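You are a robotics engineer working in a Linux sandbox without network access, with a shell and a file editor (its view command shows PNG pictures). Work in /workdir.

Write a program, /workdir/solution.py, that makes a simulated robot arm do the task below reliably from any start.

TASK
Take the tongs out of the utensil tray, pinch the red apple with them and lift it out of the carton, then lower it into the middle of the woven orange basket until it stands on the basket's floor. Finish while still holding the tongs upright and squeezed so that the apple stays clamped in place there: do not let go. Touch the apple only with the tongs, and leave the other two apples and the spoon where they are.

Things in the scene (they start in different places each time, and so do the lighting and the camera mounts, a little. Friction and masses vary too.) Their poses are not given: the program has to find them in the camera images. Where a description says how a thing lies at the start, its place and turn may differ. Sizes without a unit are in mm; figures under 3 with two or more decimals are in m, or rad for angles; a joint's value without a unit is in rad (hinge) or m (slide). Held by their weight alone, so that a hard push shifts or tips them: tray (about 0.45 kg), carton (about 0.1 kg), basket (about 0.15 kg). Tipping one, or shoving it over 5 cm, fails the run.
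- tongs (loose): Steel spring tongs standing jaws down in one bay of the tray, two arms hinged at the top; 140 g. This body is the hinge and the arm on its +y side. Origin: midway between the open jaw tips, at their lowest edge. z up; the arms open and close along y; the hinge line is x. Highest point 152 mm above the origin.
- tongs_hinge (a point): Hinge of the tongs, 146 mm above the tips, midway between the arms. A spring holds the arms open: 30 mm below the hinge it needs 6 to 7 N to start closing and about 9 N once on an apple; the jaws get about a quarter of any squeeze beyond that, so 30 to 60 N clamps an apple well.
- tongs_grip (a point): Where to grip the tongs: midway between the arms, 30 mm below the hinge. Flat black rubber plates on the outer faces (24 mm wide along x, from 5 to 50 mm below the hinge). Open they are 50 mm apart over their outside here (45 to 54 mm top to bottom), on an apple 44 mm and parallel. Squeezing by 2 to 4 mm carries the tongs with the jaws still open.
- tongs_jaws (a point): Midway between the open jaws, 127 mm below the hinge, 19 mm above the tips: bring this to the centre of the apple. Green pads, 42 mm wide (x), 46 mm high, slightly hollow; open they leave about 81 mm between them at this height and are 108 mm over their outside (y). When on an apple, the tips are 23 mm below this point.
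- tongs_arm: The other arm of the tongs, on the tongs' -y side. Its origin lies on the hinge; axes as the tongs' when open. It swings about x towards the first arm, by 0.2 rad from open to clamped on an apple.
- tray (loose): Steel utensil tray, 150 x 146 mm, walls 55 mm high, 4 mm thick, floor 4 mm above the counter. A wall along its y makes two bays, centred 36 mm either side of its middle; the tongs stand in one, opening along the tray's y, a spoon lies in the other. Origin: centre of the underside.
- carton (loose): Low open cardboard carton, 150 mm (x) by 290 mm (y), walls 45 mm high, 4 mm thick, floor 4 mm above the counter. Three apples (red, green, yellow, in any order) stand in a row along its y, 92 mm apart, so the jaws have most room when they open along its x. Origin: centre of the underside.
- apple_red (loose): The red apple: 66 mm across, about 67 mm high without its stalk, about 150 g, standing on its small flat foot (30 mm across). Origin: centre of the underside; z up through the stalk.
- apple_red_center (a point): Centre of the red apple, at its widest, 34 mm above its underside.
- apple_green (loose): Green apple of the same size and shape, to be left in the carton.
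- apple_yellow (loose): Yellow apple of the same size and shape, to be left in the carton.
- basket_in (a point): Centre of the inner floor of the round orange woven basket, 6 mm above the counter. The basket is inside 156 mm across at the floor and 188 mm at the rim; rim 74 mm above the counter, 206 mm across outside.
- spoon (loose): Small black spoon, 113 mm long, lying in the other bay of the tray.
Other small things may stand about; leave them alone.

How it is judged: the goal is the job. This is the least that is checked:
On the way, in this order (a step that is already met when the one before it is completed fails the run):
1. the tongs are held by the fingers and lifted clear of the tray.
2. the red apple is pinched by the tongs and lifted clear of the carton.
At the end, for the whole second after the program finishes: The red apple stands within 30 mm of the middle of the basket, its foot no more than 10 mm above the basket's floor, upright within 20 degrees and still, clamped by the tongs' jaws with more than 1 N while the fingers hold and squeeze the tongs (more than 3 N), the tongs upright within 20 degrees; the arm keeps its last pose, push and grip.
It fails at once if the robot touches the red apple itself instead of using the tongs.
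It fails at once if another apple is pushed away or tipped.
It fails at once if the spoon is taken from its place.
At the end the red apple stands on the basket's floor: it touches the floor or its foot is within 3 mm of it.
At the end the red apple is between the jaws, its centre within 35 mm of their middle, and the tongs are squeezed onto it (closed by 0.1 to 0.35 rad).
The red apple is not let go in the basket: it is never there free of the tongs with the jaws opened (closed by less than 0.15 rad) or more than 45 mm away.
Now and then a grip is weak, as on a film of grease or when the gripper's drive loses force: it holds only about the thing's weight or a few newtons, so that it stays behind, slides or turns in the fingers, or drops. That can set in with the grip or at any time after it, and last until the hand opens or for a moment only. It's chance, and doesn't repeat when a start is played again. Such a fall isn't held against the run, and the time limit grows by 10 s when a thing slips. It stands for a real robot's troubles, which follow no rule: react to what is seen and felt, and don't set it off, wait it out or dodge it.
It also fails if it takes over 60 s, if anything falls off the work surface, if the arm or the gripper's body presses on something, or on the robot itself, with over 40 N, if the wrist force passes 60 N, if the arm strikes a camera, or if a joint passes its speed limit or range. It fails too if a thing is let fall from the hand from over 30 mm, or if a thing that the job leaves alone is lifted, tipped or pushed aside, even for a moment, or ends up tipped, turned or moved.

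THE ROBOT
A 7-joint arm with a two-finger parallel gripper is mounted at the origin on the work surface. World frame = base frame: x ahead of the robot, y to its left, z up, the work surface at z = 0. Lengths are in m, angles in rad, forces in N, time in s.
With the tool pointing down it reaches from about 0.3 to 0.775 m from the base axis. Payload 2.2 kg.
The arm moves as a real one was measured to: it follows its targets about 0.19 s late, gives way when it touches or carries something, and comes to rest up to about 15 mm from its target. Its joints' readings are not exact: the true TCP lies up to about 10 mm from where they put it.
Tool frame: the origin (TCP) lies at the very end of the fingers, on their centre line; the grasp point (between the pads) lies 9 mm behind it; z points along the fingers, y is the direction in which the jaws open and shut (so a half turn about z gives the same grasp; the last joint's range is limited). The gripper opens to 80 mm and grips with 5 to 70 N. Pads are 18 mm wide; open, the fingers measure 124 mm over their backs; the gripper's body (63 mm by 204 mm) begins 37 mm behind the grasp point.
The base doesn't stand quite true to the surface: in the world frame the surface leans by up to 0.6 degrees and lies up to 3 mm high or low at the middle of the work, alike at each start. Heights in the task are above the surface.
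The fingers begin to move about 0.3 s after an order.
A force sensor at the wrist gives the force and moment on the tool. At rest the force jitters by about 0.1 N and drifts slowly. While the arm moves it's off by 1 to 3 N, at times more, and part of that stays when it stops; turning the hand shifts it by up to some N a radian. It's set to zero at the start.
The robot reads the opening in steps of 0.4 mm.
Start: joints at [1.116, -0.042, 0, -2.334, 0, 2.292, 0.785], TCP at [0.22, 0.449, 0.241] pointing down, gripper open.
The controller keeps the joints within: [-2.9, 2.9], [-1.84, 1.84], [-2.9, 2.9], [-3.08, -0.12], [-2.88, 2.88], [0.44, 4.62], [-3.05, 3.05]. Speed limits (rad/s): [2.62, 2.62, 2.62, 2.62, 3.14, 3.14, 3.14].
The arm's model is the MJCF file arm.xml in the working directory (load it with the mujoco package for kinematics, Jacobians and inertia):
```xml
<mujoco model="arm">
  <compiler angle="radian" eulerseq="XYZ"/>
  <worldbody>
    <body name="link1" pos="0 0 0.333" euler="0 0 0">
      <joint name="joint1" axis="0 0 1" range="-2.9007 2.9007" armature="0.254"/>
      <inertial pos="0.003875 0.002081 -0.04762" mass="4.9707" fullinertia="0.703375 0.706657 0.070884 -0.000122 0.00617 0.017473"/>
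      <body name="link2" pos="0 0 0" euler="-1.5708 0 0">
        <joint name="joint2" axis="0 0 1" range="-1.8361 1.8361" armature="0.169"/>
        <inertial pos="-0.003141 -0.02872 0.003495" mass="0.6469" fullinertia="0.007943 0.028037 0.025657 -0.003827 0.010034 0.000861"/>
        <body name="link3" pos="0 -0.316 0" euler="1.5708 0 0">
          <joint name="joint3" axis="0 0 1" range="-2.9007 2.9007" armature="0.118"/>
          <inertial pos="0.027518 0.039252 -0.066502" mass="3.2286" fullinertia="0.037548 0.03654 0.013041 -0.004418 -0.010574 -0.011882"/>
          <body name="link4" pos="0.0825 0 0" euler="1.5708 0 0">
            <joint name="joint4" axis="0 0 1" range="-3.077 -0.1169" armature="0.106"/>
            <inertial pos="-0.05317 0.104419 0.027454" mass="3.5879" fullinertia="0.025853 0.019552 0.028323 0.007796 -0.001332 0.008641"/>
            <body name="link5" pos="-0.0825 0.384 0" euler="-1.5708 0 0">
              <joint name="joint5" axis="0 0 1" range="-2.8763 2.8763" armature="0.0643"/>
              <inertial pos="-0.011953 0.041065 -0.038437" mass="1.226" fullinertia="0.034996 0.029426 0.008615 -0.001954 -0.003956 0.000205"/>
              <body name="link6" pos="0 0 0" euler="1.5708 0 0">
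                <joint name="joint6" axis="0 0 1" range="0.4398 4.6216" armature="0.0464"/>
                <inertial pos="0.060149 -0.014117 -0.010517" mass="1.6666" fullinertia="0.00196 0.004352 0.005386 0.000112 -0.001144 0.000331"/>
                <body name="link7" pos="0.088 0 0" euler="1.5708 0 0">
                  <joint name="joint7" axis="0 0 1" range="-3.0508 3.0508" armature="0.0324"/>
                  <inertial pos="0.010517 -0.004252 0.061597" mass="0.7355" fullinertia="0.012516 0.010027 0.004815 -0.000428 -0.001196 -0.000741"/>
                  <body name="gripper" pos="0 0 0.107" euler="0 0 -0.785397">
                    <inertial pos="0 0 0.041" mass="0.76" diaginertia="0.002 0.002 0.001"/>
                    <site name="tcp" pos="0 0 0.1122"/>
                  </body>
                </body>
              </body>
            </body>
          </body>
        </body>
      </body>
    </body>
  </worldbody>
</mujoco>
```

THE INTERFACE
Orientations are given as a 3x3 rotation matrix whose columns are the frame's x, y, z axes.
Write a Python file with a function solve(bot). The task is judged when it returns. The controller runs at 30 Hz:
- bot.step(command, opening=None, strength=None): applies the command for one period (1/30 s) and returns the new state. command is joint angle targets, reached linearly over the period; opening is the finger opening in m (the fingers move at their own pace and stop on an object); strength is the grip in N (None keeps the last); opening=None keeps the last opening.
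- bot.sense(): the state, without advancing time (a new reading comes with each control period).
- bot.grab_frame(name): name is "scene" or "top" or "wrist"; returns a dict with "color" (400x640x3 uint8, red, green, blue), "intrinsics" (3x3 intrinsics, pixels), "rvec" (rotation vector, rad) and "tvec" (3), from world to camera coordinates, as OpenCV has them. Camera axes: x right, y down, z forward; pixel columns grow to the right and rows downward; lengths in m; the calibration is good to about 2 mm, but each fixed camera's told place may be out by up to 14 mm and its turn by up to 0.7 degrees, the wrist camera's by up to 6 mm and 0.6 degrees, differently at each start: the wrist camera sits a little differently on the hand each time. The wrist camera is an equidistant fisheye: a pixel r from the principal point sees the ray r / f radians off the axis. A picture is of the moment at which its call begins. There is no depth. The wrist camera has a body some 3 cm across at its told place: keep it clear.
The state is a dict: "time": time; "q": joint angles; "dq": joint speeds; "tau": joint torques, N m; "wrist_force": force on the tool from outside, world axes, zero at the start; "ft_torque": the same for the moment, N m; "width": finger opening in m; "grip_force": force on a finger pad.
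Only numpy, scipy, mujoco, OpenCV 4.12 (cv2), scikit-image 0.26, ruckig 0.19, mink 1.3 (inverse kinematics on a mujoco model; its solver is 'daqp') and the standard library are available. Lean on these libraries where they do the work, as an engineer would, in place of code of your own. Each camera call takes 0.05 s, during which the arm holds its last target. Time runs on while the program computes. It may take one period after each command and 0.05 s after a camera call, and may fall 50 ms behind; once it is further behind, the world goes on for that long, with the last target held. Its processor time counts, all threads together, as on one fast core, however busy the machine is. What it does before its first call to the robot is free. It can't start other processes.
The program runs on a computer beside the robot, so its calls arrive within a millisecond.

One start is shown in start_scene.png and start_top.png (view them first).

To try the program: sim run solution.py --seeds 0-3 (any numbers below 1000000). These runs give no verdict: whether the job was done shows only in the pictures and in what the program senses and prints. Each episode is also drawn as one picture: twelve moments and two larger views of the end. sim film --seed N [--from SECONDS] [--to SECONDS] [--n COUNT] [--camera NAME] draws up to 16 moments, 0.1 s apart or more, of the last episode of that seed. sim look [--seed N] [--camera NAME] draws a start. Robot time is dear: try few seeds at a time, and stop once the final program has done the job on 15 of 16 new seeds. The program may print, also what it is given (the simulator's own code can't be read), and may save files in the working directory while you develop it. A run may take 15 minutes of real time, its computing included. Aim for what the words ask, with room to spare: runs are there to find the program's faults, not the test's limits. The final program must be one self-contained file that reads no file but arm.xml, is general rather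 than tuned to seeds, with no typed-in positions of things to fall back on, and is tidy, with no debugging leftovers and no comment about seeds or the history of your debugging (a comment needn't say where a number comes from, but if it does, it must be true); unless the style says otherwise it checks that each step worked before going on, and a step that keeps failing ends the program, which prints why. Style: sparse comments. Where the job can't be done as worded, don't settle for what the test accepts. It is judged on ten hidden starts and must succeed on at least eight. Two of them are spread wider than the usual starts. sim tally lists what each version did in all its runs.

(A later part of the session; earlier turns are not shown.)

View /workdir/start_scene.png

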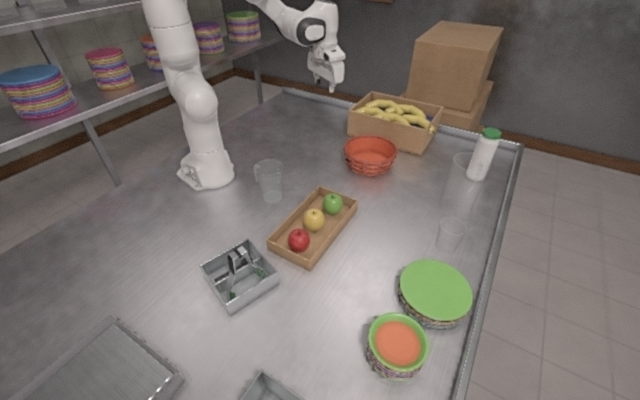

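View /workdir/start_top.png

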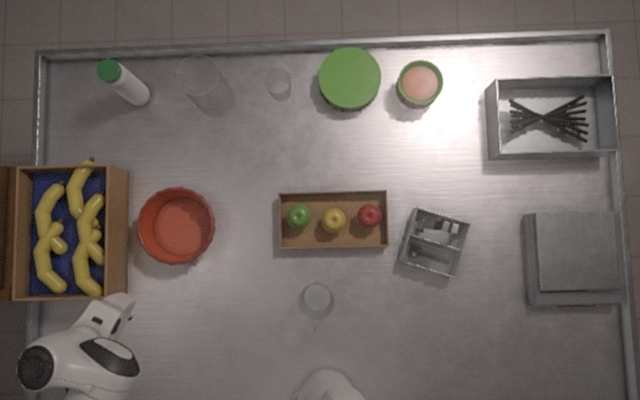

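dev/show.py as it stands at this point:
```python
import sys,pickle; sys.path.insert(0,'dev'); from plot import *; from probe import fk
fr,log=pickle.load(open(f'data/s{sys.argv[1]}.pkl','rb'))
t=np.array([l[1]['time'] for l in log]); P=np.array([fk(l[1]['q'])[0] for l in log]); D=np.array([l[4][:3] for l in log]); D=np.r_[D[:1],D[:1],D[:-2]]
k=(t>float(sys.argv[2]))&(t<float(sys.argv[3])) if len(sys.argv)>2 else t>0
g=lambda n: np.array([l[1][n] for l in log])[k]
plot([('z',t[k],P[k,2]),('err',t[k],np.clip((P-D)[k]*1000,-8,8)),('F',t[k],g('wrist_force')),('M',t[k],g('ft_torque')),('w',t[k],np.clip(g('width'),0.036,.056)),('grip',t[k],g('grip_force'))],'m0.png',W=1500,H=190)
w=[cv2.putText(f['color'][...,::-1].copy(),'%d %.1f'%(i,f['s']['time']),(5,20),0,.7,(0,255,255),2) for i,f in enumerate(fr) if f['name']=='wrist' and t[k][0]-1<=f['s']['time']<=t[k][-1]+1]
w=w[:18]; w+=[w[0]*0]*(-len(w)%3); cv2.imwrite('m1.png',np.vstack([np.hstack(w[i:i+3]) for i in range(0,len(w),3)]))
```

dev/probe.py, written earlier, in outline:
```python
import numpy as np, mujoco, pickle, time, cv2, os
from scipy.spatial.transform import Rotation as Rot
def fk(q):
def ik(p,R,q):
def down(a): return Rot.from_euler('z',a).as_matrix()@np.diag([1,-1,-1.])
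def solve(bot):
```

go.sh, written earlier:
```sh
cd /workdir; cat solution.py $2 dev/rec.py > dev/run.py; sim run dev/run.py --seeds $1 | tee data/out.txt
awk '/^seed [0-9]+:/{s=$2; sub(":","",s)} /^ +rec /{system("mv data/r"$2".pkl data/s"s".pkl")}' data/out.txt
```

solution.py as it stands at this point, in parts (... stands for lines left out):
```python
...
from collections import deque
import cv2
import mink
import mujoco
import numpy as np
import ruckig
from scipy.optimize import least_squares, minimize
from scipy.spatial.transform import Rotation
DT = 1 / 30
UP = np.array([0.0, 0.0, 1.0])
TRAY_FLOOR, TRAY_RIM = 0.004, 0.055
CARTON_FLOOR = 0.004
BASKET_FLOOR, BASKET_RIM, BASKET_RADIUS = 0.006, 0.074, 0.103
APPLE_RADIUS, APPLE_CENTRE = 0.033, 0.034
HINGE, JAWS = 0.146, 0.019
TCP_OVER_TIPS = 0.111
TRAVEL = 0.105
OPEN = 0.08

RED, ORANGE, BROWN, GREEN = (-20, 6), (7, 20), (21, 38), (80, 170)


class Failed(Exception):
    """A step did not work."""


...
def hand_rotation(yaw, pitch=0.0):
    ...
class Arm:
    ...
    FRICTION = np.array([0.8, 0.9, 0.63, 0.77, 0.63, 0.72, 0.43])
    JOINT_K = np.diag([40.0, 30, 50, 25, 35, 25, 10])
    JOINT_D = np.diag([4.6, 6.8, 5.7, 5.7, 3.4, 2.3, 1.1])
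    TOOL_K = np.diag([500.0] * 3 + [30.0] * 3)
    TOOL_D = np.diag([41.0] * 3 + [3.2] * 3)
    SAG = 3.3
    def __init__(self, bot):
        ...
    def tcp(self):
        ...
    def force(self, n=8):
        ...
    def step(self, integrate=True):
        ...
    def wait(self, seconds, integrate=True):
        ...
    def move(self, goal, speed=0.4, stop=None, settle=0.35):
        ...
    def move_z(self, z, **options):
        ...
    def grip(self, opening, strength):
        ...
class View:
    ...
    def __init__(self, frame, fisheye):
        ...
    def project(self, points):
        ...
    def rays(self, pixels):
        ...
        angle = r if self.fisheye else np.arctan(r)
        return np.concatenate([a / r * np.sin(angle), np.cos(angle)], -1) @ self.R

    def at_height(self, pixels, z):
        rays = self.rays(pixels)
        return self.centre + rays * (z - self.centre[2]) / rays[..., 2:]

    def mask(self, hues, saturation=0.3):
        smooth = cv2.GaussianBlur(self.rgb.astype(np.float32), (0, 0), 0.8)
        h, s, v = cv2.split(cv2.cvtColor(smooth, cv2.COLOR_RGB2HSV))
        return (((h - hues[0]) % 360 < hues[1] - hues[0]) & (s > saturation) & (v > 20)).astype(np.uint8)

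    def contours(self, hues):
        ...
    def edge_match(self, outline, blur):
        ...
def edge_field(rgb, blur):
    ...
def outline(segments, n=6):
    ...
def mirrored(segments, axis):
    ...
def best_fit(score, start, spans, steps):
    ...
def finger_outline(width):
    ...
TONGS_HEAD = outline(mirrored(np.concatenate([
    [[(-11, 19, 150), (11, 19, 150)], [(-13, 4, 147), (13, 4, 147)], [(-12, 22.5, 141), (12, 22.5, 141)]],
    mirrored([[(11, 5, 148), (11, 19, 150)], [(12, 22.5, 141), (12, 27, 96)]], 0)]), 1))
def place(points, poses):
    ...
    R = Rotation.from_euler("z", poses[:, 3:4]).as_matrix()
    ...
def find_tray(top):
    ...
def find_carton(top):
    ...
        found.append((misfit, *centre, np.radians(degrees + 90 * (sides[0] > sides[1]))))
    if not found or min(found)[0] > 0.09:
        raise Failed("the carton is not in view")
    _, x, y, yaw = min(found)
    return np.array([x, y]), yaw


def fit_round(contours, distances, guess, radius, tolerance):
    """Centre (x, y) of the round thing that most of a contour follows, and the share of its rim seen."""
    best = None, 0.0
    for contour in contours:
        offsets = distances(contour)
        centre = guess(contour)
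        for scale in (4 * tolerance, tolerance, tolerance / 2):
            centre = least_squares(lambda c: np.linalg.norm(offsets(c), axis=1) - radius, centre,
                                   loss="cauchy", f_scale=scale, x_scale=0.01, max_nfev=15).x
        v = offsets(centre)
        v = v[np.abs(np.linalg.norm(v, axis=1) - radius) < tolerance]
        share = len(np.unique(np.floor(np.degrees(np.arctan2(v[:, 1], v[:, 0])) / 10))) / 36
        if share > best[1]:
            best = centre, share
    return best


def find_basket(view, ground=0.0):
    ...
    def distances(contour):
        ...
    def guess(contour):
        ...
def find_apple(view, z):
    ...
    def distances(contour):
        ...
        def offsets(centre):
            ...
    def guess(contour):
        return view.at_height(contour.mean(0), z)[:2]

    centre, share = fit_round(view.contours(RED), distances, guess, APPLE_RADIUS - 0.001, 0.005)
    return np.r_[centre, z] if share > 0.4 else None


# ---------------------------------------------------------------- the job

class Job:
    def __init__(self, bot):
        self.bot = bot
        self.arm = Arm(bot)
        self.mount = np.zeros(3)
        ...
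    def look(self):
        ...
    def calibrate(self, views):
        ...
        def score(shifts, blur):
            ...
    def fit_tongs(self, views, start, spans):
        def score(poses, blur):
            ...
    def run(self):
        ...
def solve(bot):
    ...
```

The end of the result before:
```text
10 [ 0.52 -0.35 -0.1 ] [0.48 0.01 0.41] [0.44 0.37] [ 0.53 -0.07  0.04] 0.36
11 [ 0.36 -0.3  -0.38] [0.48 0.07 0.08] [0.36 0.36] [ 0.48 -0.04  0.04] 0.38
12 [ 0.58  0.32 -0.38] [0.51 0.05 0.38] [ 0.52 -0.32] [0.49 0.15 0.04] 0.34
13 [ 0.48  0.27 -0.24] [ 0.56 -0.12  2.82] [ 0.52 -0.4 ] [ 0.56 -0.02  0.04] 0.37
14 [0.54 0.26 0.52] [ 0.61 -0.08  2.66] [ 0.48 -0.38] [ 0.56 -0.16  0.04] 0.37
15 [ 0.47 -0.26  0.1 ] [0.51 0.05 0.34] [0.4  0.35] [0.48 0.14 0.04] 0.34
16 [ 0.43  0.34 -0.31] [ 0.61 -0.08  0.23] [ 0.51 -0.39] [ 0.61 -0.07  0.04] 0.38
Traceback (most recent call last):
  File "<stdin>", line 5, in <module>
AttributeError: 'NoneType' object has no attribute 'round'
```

```bash
cd /workdir; python - <<'E'
import sys,pickle,time; sys.path.insert(0,'.'); from solution import *
a=pickle.load(open('data/probe_7459.pkl','rb'))[0]
for i in range(10,50):
    f=dict(a[0]); f['color']=cv2.imread(f'data/look/top_{i}.png')[...,::-1].copy(); v=View(f,0)
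    h,s,_=cv2.split(cv2.cvtColor(cv2.GaussianBlur(v.rgb.astype('float32'),(0,0),.8),cv2.COLOR_RGB2HSV)); h=(h+180)%360-180
    b=find_basket(v); ap=find_apple(v,.038); c=find_carton(v)
    def st(p,r):
        u=v.project(p).astype(int); return np.percentile(h[u[1]-r:u[1]+r,u[0]-r:u[0]+r],[5,50,95]).round(),np.percentile(s[u[1]-r:u[1]+r,u[0]-r:u[0]+r],5).round(2)
    print(i,b is not None and st(np.r_[b,.07],25),ap is not None and st(ap,8),st(np.r_[c[0]+.055*np.array([np.cos(c[1]),np.sin(c[1])]),.02],3),[(len(c),round(cv2.contourArea(c.astype('float32'))**.5/1.77,1)) for c in v.contours(RED)])
E
```

```text
10 (array([11., 13., 13.]), np.float32(0.56)) (array([ 2.,  2., 11.]), np.float32(0.46)) (array([27., 27., 30.]), np.float32(0.37)) [(56, 9.8)]
11 (array([12., 13., 13.]), np.float32(0.63)) (array([ 2.,  2., 10.]), np.float32(0.46)) (array([27., 28., 28.]), np.float32(0.44)) [(53, 9.3)]
12 (array([10., 12., 13.]), np.float32(0.54)) (array([ 1.,  1., 10.]), np.float32(0.53)) (array([27., 29., 40.]), np.float32(0.41)) [(59, 10.4)]
13 (array([11., 12., 13.]), np.float32(0.56)) (array([2., 2., 9.]), np.float32(0.43)) (array([28., 28., 29.]), np.float32(0.37)) [(55, 9.4)]
14 (array([11., 13., 13.]), np.float32(0.55)) (array([1., 2., 6.]), np.float32(0.5)) (array([27., 28., 28.]), np.float32(0.39)) [(55, 9.6)]
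15 (array([11., 12., 13.]), np.float32(0.52)) (array([2., 2., 6.]), np.float32(0.41)) (array([27., 28., 32.]), np.float32(0.33)) [(54, 9.6)]
16 (array([11., 12., 13.]), np.float32(0.54)) (array([ 1.,  2., 17.]), np.float32(0.49)) (array([30., 30., 30.]), np.float32(0.43)) [(55, 9.3)]
17 (array([ 9., 12., 12.]), np.float32(0.48)) False (array([27., 28., 29.]), np.float32(0.35)) [(51, 8.9)]
18 (array([12., 13., 13.]), np.float32(0.56)) (array([1., 1., 6.]), np.float32(0.5)) (array([27., 27., 31.]), np.float32(0.43)) [(58, 10.0)]
19 (array([11., 12., 12.]), np.float32(0.51)) False (array([29., 29., 29.]), np.float32(0.37)) [(53, 9.2)]
20 (array([10., 12., 12.]), np.float32(0.37)) False (array([29., 30., 30.]), np.float32(0.39)) [(52, 9.1)]
21 (array([10., 12., 13.]), np.float32(0.52)) False (array([28., 34., 38.]), np.float32(0.27)) [(46, 8.0)]
22 (array([12., 13., 13.]), np.float32(0.62)) (array([1., 2., 9.]), np.float32(0.43)) (array([28., 29., 29.]), np.float32(0.39)) [(58, 10.0)]
23 (array([11., 12., 13.]), np.float32(0.52)) (array([1., 2., 8.]), np.float32(0.48)) (array([27., 28., 32.]), np.float32(0.44)) [(55, 9.4)]
24 (array([10., 12., 13.]), np.float32(0.54)) (array([ 1.,  2., 14.]), np.float32(0.47)) (array([26., 26., 27.]), np.float32(0.42)) [(55, 9.5)]
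25 (array([ 9., 12., 12.]), np.float32(0.51)) (array([1., 2., 7.]), np.float32(0.38)) (array([29., 29., 33.]), np.float32(0.36)) [(55, 9.7)]
26 (array([12., 12., 13.]), np.float32(0.59)) False (array([27., 28., 28.]), np.float32(0.42)) [(53, 9.1)]
27 (array([11., 13., 13.]), np.float32(0.6)) (array([1., 1., 5.]), np.float32(0.45)) (array([25., 25., 25.]), np.float32(0.48)) [(57, 9.9)]
28 (array([12., 13., 13.]), np.float32(0.6)) False (array([29., 30., 30.]), np.float32(0.39)) [(52, 8.8)]
29 (array([11., 13., 13.]), np.float32(0.56)) (array([ 2.,  2., 15.]), np.float32(0.48)) (array([29., 30., 31.]), np.float32(0.43)) [(55, 9.5)]
30 (array([11., 13., 13.]), np.float32(0.58)) (array([ 2.,  3., 10.]), np.float32(0.45)) (array([31., 31., 32.]), np.float32(0.4)) [(54, 9.2)]
31 (array([12., 13., 14.]), np.float32(0.6)) (array([ 2.,  2., 13.]), np.float32(0.51)) (array([26., 27., 27.]), np.float32(0.48)) [(54, 9.6)]
32 (array([12., 13., 13.]), np.float32(0.64)) False (array([26., 27., 28.]), np.float32(0.42)) [(52, 9.2)]
33 (array([12., 12., 13.]), np.float32(0.58)) (array([ 1.,  2., 13.]), np.float32(0.48)) (array([19., 24., 25.]), np.float32(0.45)) [(55, 9.7)]
34 (array([10., 12., 12.]), np.float32(0.5)) False (array([28., 28., 28.]), np.float32(0.35)) [(47, 7.9)]
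35 (array([ 8., 12., 12.]), np.float32(0.46)) (array([1., 2., 5.]), np.float32(0.38)) (array([28., 29., 40.]), np.float32(0.34)) [(57, 10.0)]
36 (array([10., 12., 12.]), np.float32(0.55)) (array([0., 1., 5.]), np.float32(0.45)) (array([26., 28., 41.]), np.float32(0.28)) [(58, 10.0)]
37 (array([12., 13., 13.]), np.float32(0.63)) (array([1., 2., 6.]), np.float32(0.53)) (array([28., 29., 30.]), np.float32(0.42)) [(56, 9.8)]
38 (array([10., 12., 13.]), np.float32(0.58)) (array([ 2.,  2., 13.]), np.float32(0.42)) (array([28., 28., 29.]), np.float32(0.38)) [(55, 9.5)]
39 (array([11., 12., 13.]), np.float32(0.49)) (array([1., 1., 7.]), np.float32(0.5)) (array([31., 31., 31.]), np.float32(0.41)) [(56, 9.6)]
40 (array([11., 12., 13.]), np.float32(0.55)) (array([ 2.,  3., 14.]), np.float32(0.46)) (array([28., 29., 29.]), np.float32(0.37)) [(55, 9.5)]
41 (array([ 9., 12., 13.]), np.float32(0.48)) False (array([25., 26., 26.]), np.float32(0.39)) [(53, 9.2)]
42 (array([10., 12., 13.]), np.float32(0.48)) (array([2., 2., 9.]), np.float32(0.39)) (array([26., 26., 27.]), np.float32(0.33)) [(54, 9.4)]
43 (array([12., 13., 13.]), np.float32(0.62)) (array([ 1.,  2., 10.]), np.float32(0.48)) (array([27., 28., 33.]), np.float32(0.42)) [(55, 9.7)]
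44 (array([11., 12., 12.]), np.float32(0.51)) (array([ 1.,  2., 10.]), np.float32(0.48)) (array([27., 27., 27.]), np.float32(0.42)) [(57, 10.0)]
45 (array([12., 13., 14.]), np.float32(0.62)) (array([ 1.,  2., 10.]), np.float32(0.49)) (array([29., 30., 33.]), np.float32(0.48)) [(56, 10.1)]
46 (array([11., 13., 13.]), np.float32(0.6)) (array([ 1.,  2., 19.]), np.float32(0.41)) (array([28., 28., 29.]), np.float32(0.48)) [(54, 9.4)]
47 (array([11., 12., 13.]), np.float32(0.58)) (array([1., 1., 7.]), np.float32(0.49)) (array([30., 30., 32.]), np.float32(0.41)) [(56, 9.8)]
48 (array([11., 12., 12.]), np.float32(0.45)) (array([1., 2., 7.]), np.float32(0.5)) (array([28., 28., 29.]), np.float32(0.41)) [(56, 9.6)]
49 (array([ 8., 12., 12.]), np.float32(0.45)) (array([1., 2., 6.]), np.float32(0.34)) (array([28., 28., 29.]), np.float32(0.32)) [(59, 10.0)]
```

```bash
cd /workdir; python - <<'E'
s=open('solution.py').read()
a=s.index('def fit_round'); b=s.index('# ---------------------------------------------------------------- the job')
s=s[:a]+'''def fit_circle(points, radii, tolerance):
    """Centre of the circle, with a radius between radii, that most points follow, and the share of it seen."""
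    def misses(circle):
        return np.linalg.norm(points - circle[:2], axis=1) - circle[2]

    circle = np.r_[cv2.minEnclosingCircle(points.astype(np.float32))[0], np.mean(radii)]
    bounds = [-np.inf, -np.inf, radii[0]], [np.inf, np.inf, radii[1]]
    for scale in (3 * tolerance, tolerance / 2):
        circle = least_squares(misses, circle, bounds=bounds, loss="cauchy", f_scale=scale,
                               x_scale=0.01, max_nfev=15).x
    x, y = (points[np.abs(misses(circle)) < tolerance] - circle[:2]).T
    return circle[:2], len(np.unique(np.degrees(np.arctan2(y, x)) // 10)) / 36


def find_basket(view, ground=0.0):
    fits = [fit_circle(view.at_height(c, ground + BASKET_RIM)[:, :2], (0.095, 0.111), 0.005)
            for c in view.contours(ORANGE) if len(c) > 120]
    centre, share = max(fits, key=lambda fit: fit[1], default=(None, 0))
    return centre if share > 0.4 else None


def find_apple(view, z):
    """Centre of the red apple, taken as a ball whose centre is at height z."""
    best, best_share = None, 0.4
    for contour in view.contours(RED):
        middle = view.at_height(contour.mean(0), z) - view.centre
        facing = Rotation.align_vectors([middle], [UP])[0].as_matrix()
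        rays = view.rays(contour) @ facing
        distance = np.linalg.norm(middle)
        centre, share = fit_circle(distance * rays[:, :2] / rays[:, 2:], (0.022, 0.038), 0.003)
        if share > best_share:
            ray = facing @ np.r_[centre, distance]
            best, best_share = view.centre + ray * (z - view.centre[2]) / ray[2], share
    return best


'''+s[b:]
s=s.replace('saturation=0.3)','saturation=0.24)').replace('(-20, 6), (7, 20)','(-20, 7), (7, 20)')
open('solution.py','w').write(s)
E
cat > dev/toptest.py <<'E'
import sys,pickle,time; sys.path.insert(0,'.'); from solution import *
sys.path.insert(0,'dev')
a=pickle.load(open('data/probe_7459.pkl','rb'))[0]; ims=[]
for i in range(10,50):
    f=dict(a[0]); f['color']=cv2.imread(f'data/look/top_{i}.png')[...,::-1].copy(); v=View(f,0); im=v.rgb[...,::-1].copy()
    t,c,b,ap=find_tray(v),find_carton(v),find_basket(v),find_apple(v,.038)
    P=lambda p: tuple(v.project(p).round().astype(int).tolist())
    for (p,y) in (t,c): d=np.array([np.cos(y),np.sin(y)])*.07; cv2.line(im,P(np.r_[p-d,.05]),P(np.r_[p+d,.05]),(255,0,0),3)
    cv2.circle(im,P(np.r_[b,.074]),40,(255,255,0),2); cv2.circle(im,P(ap),12,(255,255,0),2); ims.append(cv2.resize(im[80:300,80:560],None,fx=.66,fy=.66,interpolation=3))
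cv2.imwrite('m0.png',np.vstack([np.hstack(ims[i:i+5]) for i in range(0,40,5)]))
E
python dev/toptest.py; cp m0.png m2.png; bash dev/go.sh 2; python dev/show.py 2
```

View /workdir/m2.png

View /workdir/m0.png

View /workdir/m1.png

```text
seed 2: ran (25.91 s, 0.33 s of it while the program computed)
  peaks (forces smoothed over 0.04 s; joint_speed as a share of its limit): {'wrist_N': 6.72, 'joint_speed': 0.46}
  printed:
    [ 0.5121 -0.2988] -0.24434609527920614 [0.6118 0.0227] 3.1381750189628943 [0.5443 0.3667] [ 0.6053 -0.0703  0.038 ]
    mount [ 6.9261 -0.1437  2.1553] 0.48467712892606546
    tongs [ 0.4713 -0.2602 -0.0543 -0.2963] 0.19615693860688155
    tongs [ 0.5354 -0.3194 -0.0001 -0.2981] 0.6012315891452046
    tongs [ 0.5357 -0.3192  0.0026 -0.3075] 0.5063568564257621
    w 0.051089999999999997 4.971353122964501
    w 0.04875 5.720976406009868
    apple [ 0.598  -0.0845  0.0366]
    apple [ 0.5979 -0.0838  0.0366]
    w 0.04329 49.92212269047741
    basket [0.5468 0.3587]
    False 0.0010838476461405011
    4.7807951484434525
    rec 37184
seed 2 drawn, picture: /workdir/pics/film_3_2.png
1 run
```

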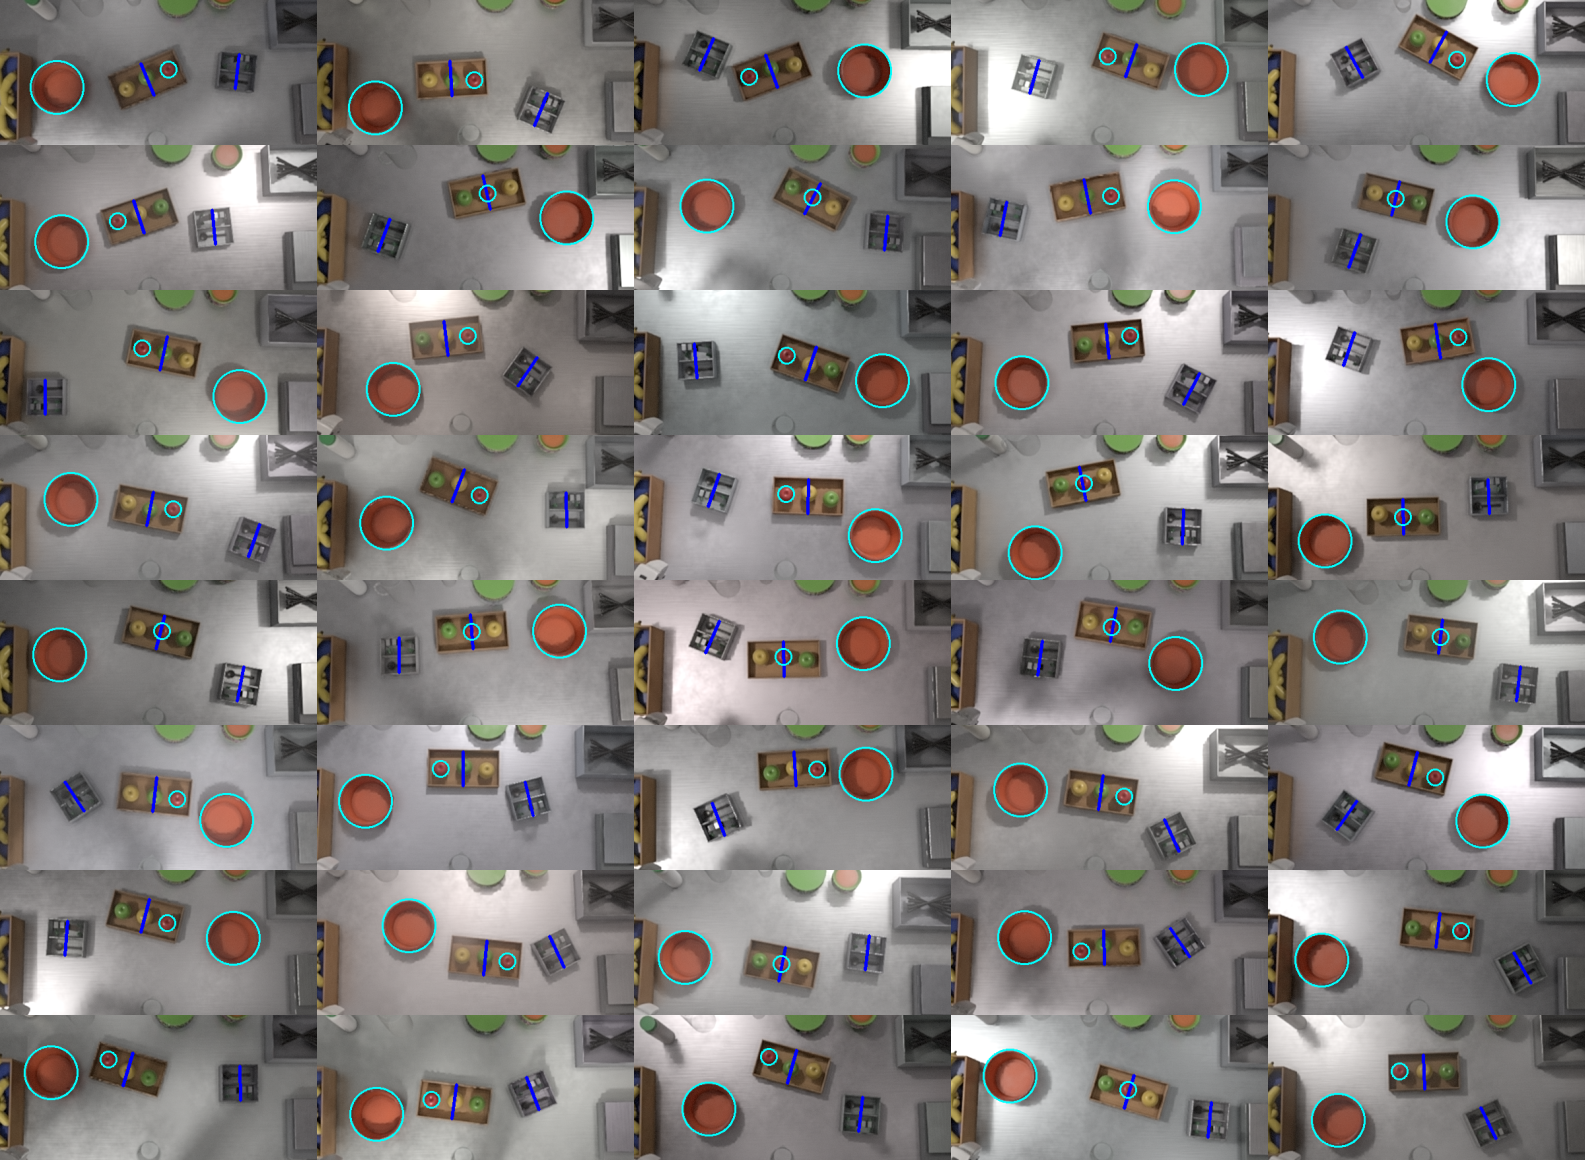

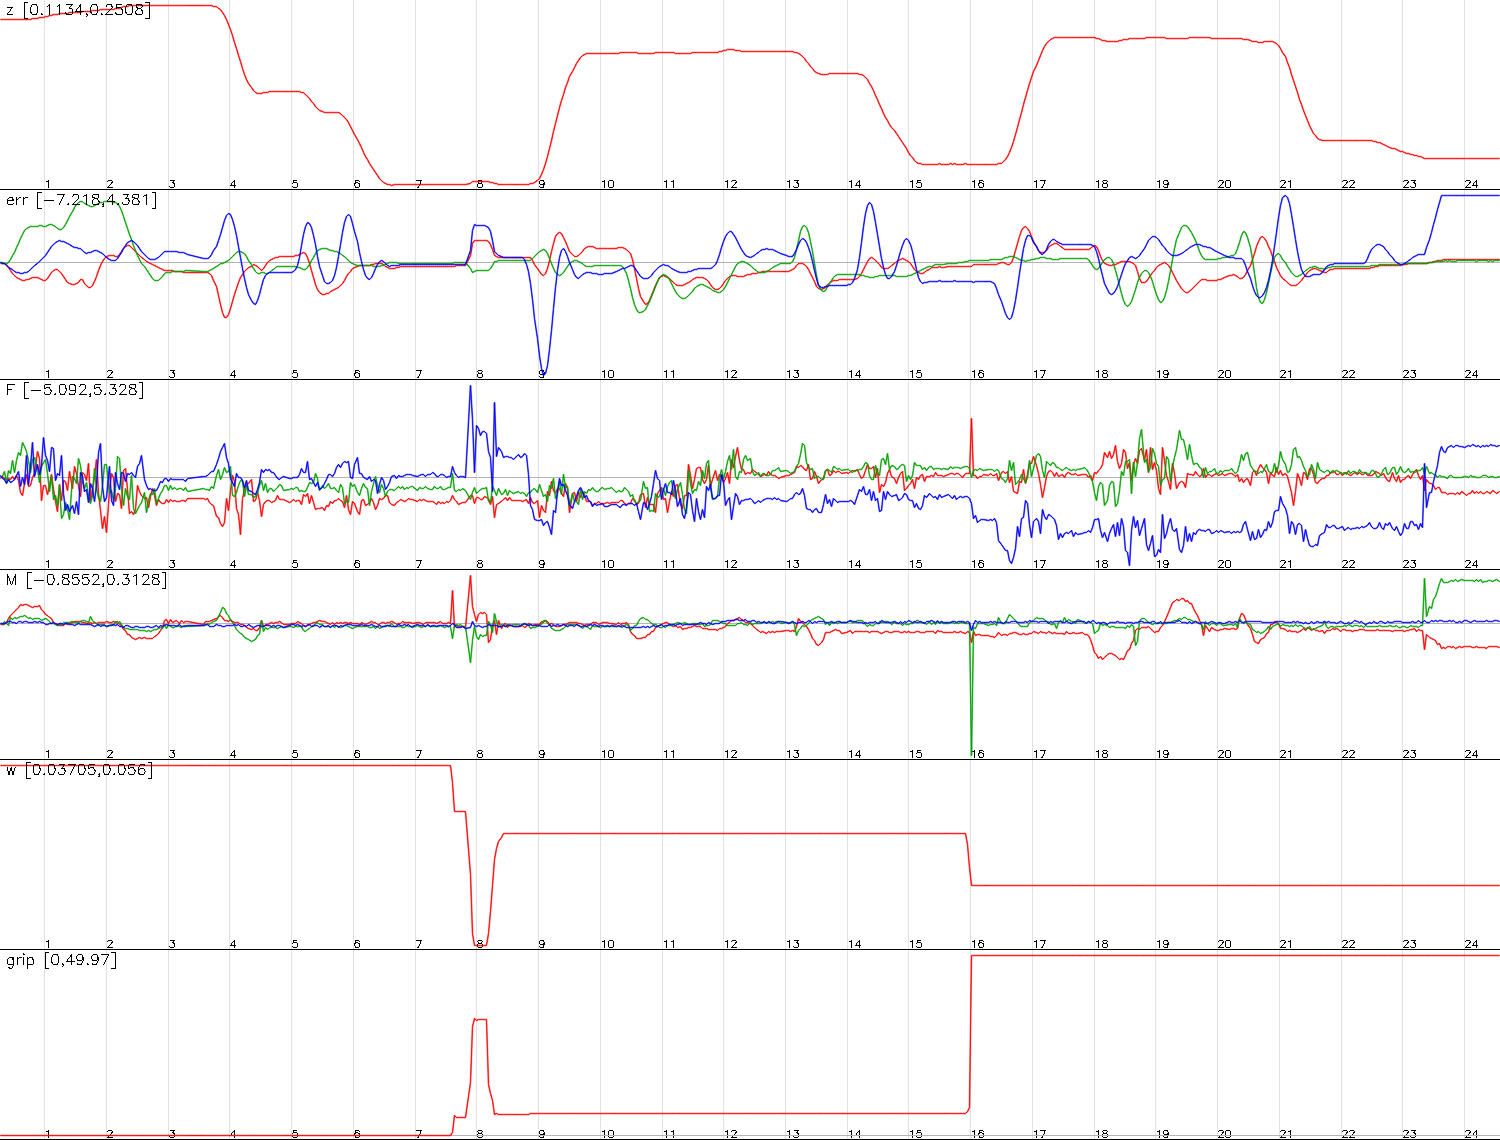

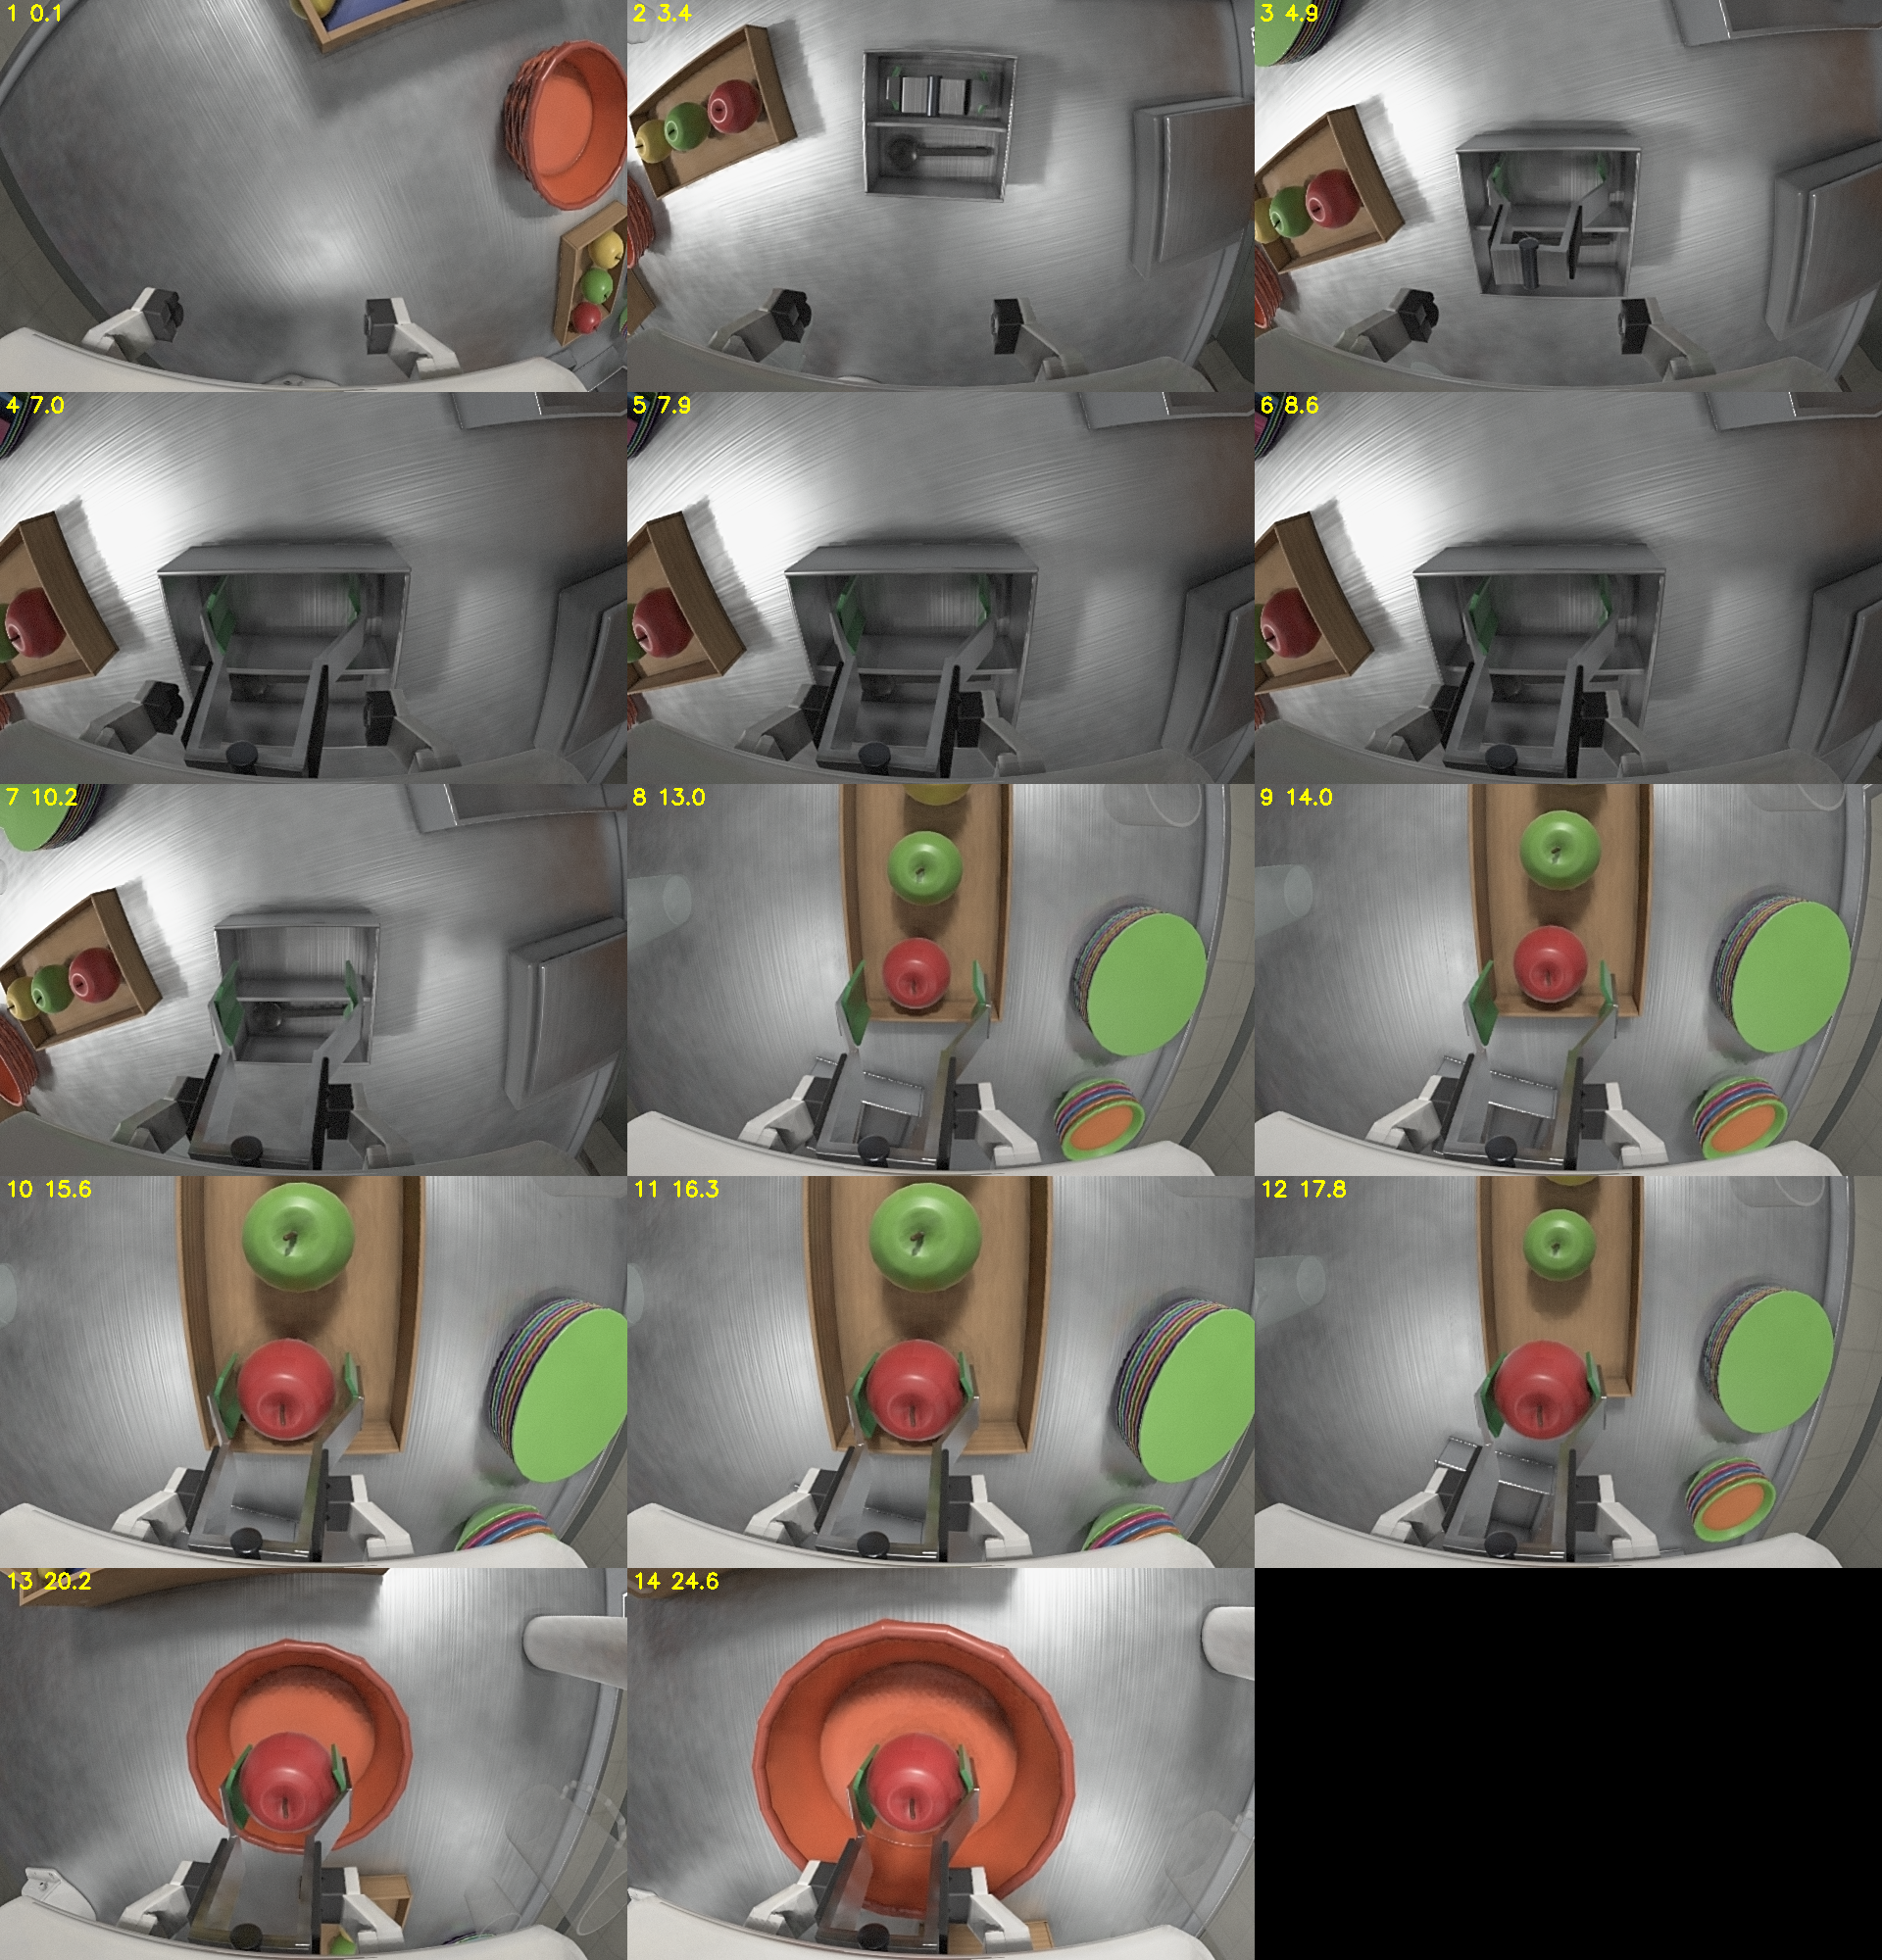

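```bash
cd /workdir; cat > dev/hand.py <<'E'
import sys,pickle; sys.path.insert(0,'.'); from solution import *
sys.path.insert(0,'dev'); from probe import fk
fr,log=pickle.load(open('data/s2.pkl','rb')); ims=[]
for i in (4,8):
    v=View(fr[i],1); p,R=fk(fr[i]['s']['q']); v.centre=v.centre+R@np.array([6.9,-.14,2.15])/1000
    # rectify on plane x=+11 of tongs frame
    o=p+R[:,2]*(.1105); Rt=R@np.diag([1,-1,-1])
    y,z=np.meshgrid(np.arange(70,-70,-1/6),np.arange(160,-20,-1/6))
    P=np.dstack([y*0+11,y,z])/1000@Rt.T+o
    im=cv2.remap(v.rgb[...,::-1].copy(),v.project(P).astype('float32'),None,cv2.INTER_CUBIC); im=(255*(im/255.)**.6).astype('uint8')
    for k in range(-60,70,10):
        for j in range(-10,160,10): cv2.circle(im,((70-k)*6,(160-j)*6),2,(0,0,255),-1); cv2.putText(im,str(j),(0,(160-j)*6),0,.5,(0,255,255))
        cv2.putText(im,str(k),((70-k)*6-10,12),0,.5,(0,255,255))
    ims.append(im)
cv2.imwrite('m0.png',np.hstack(ims))
cv2.imwrite('m1.png',np.hstack([cv2.resize((255*(fr[i]['color'][160:400,180:400,::-1]/255.)**.6).astype('uint8'),None,fx=4,fy=4,interpolation=2) for i in (7,8)]))
E
python dev/hand.py
```

View /workdir/m0.png

View /workdir/m1.png

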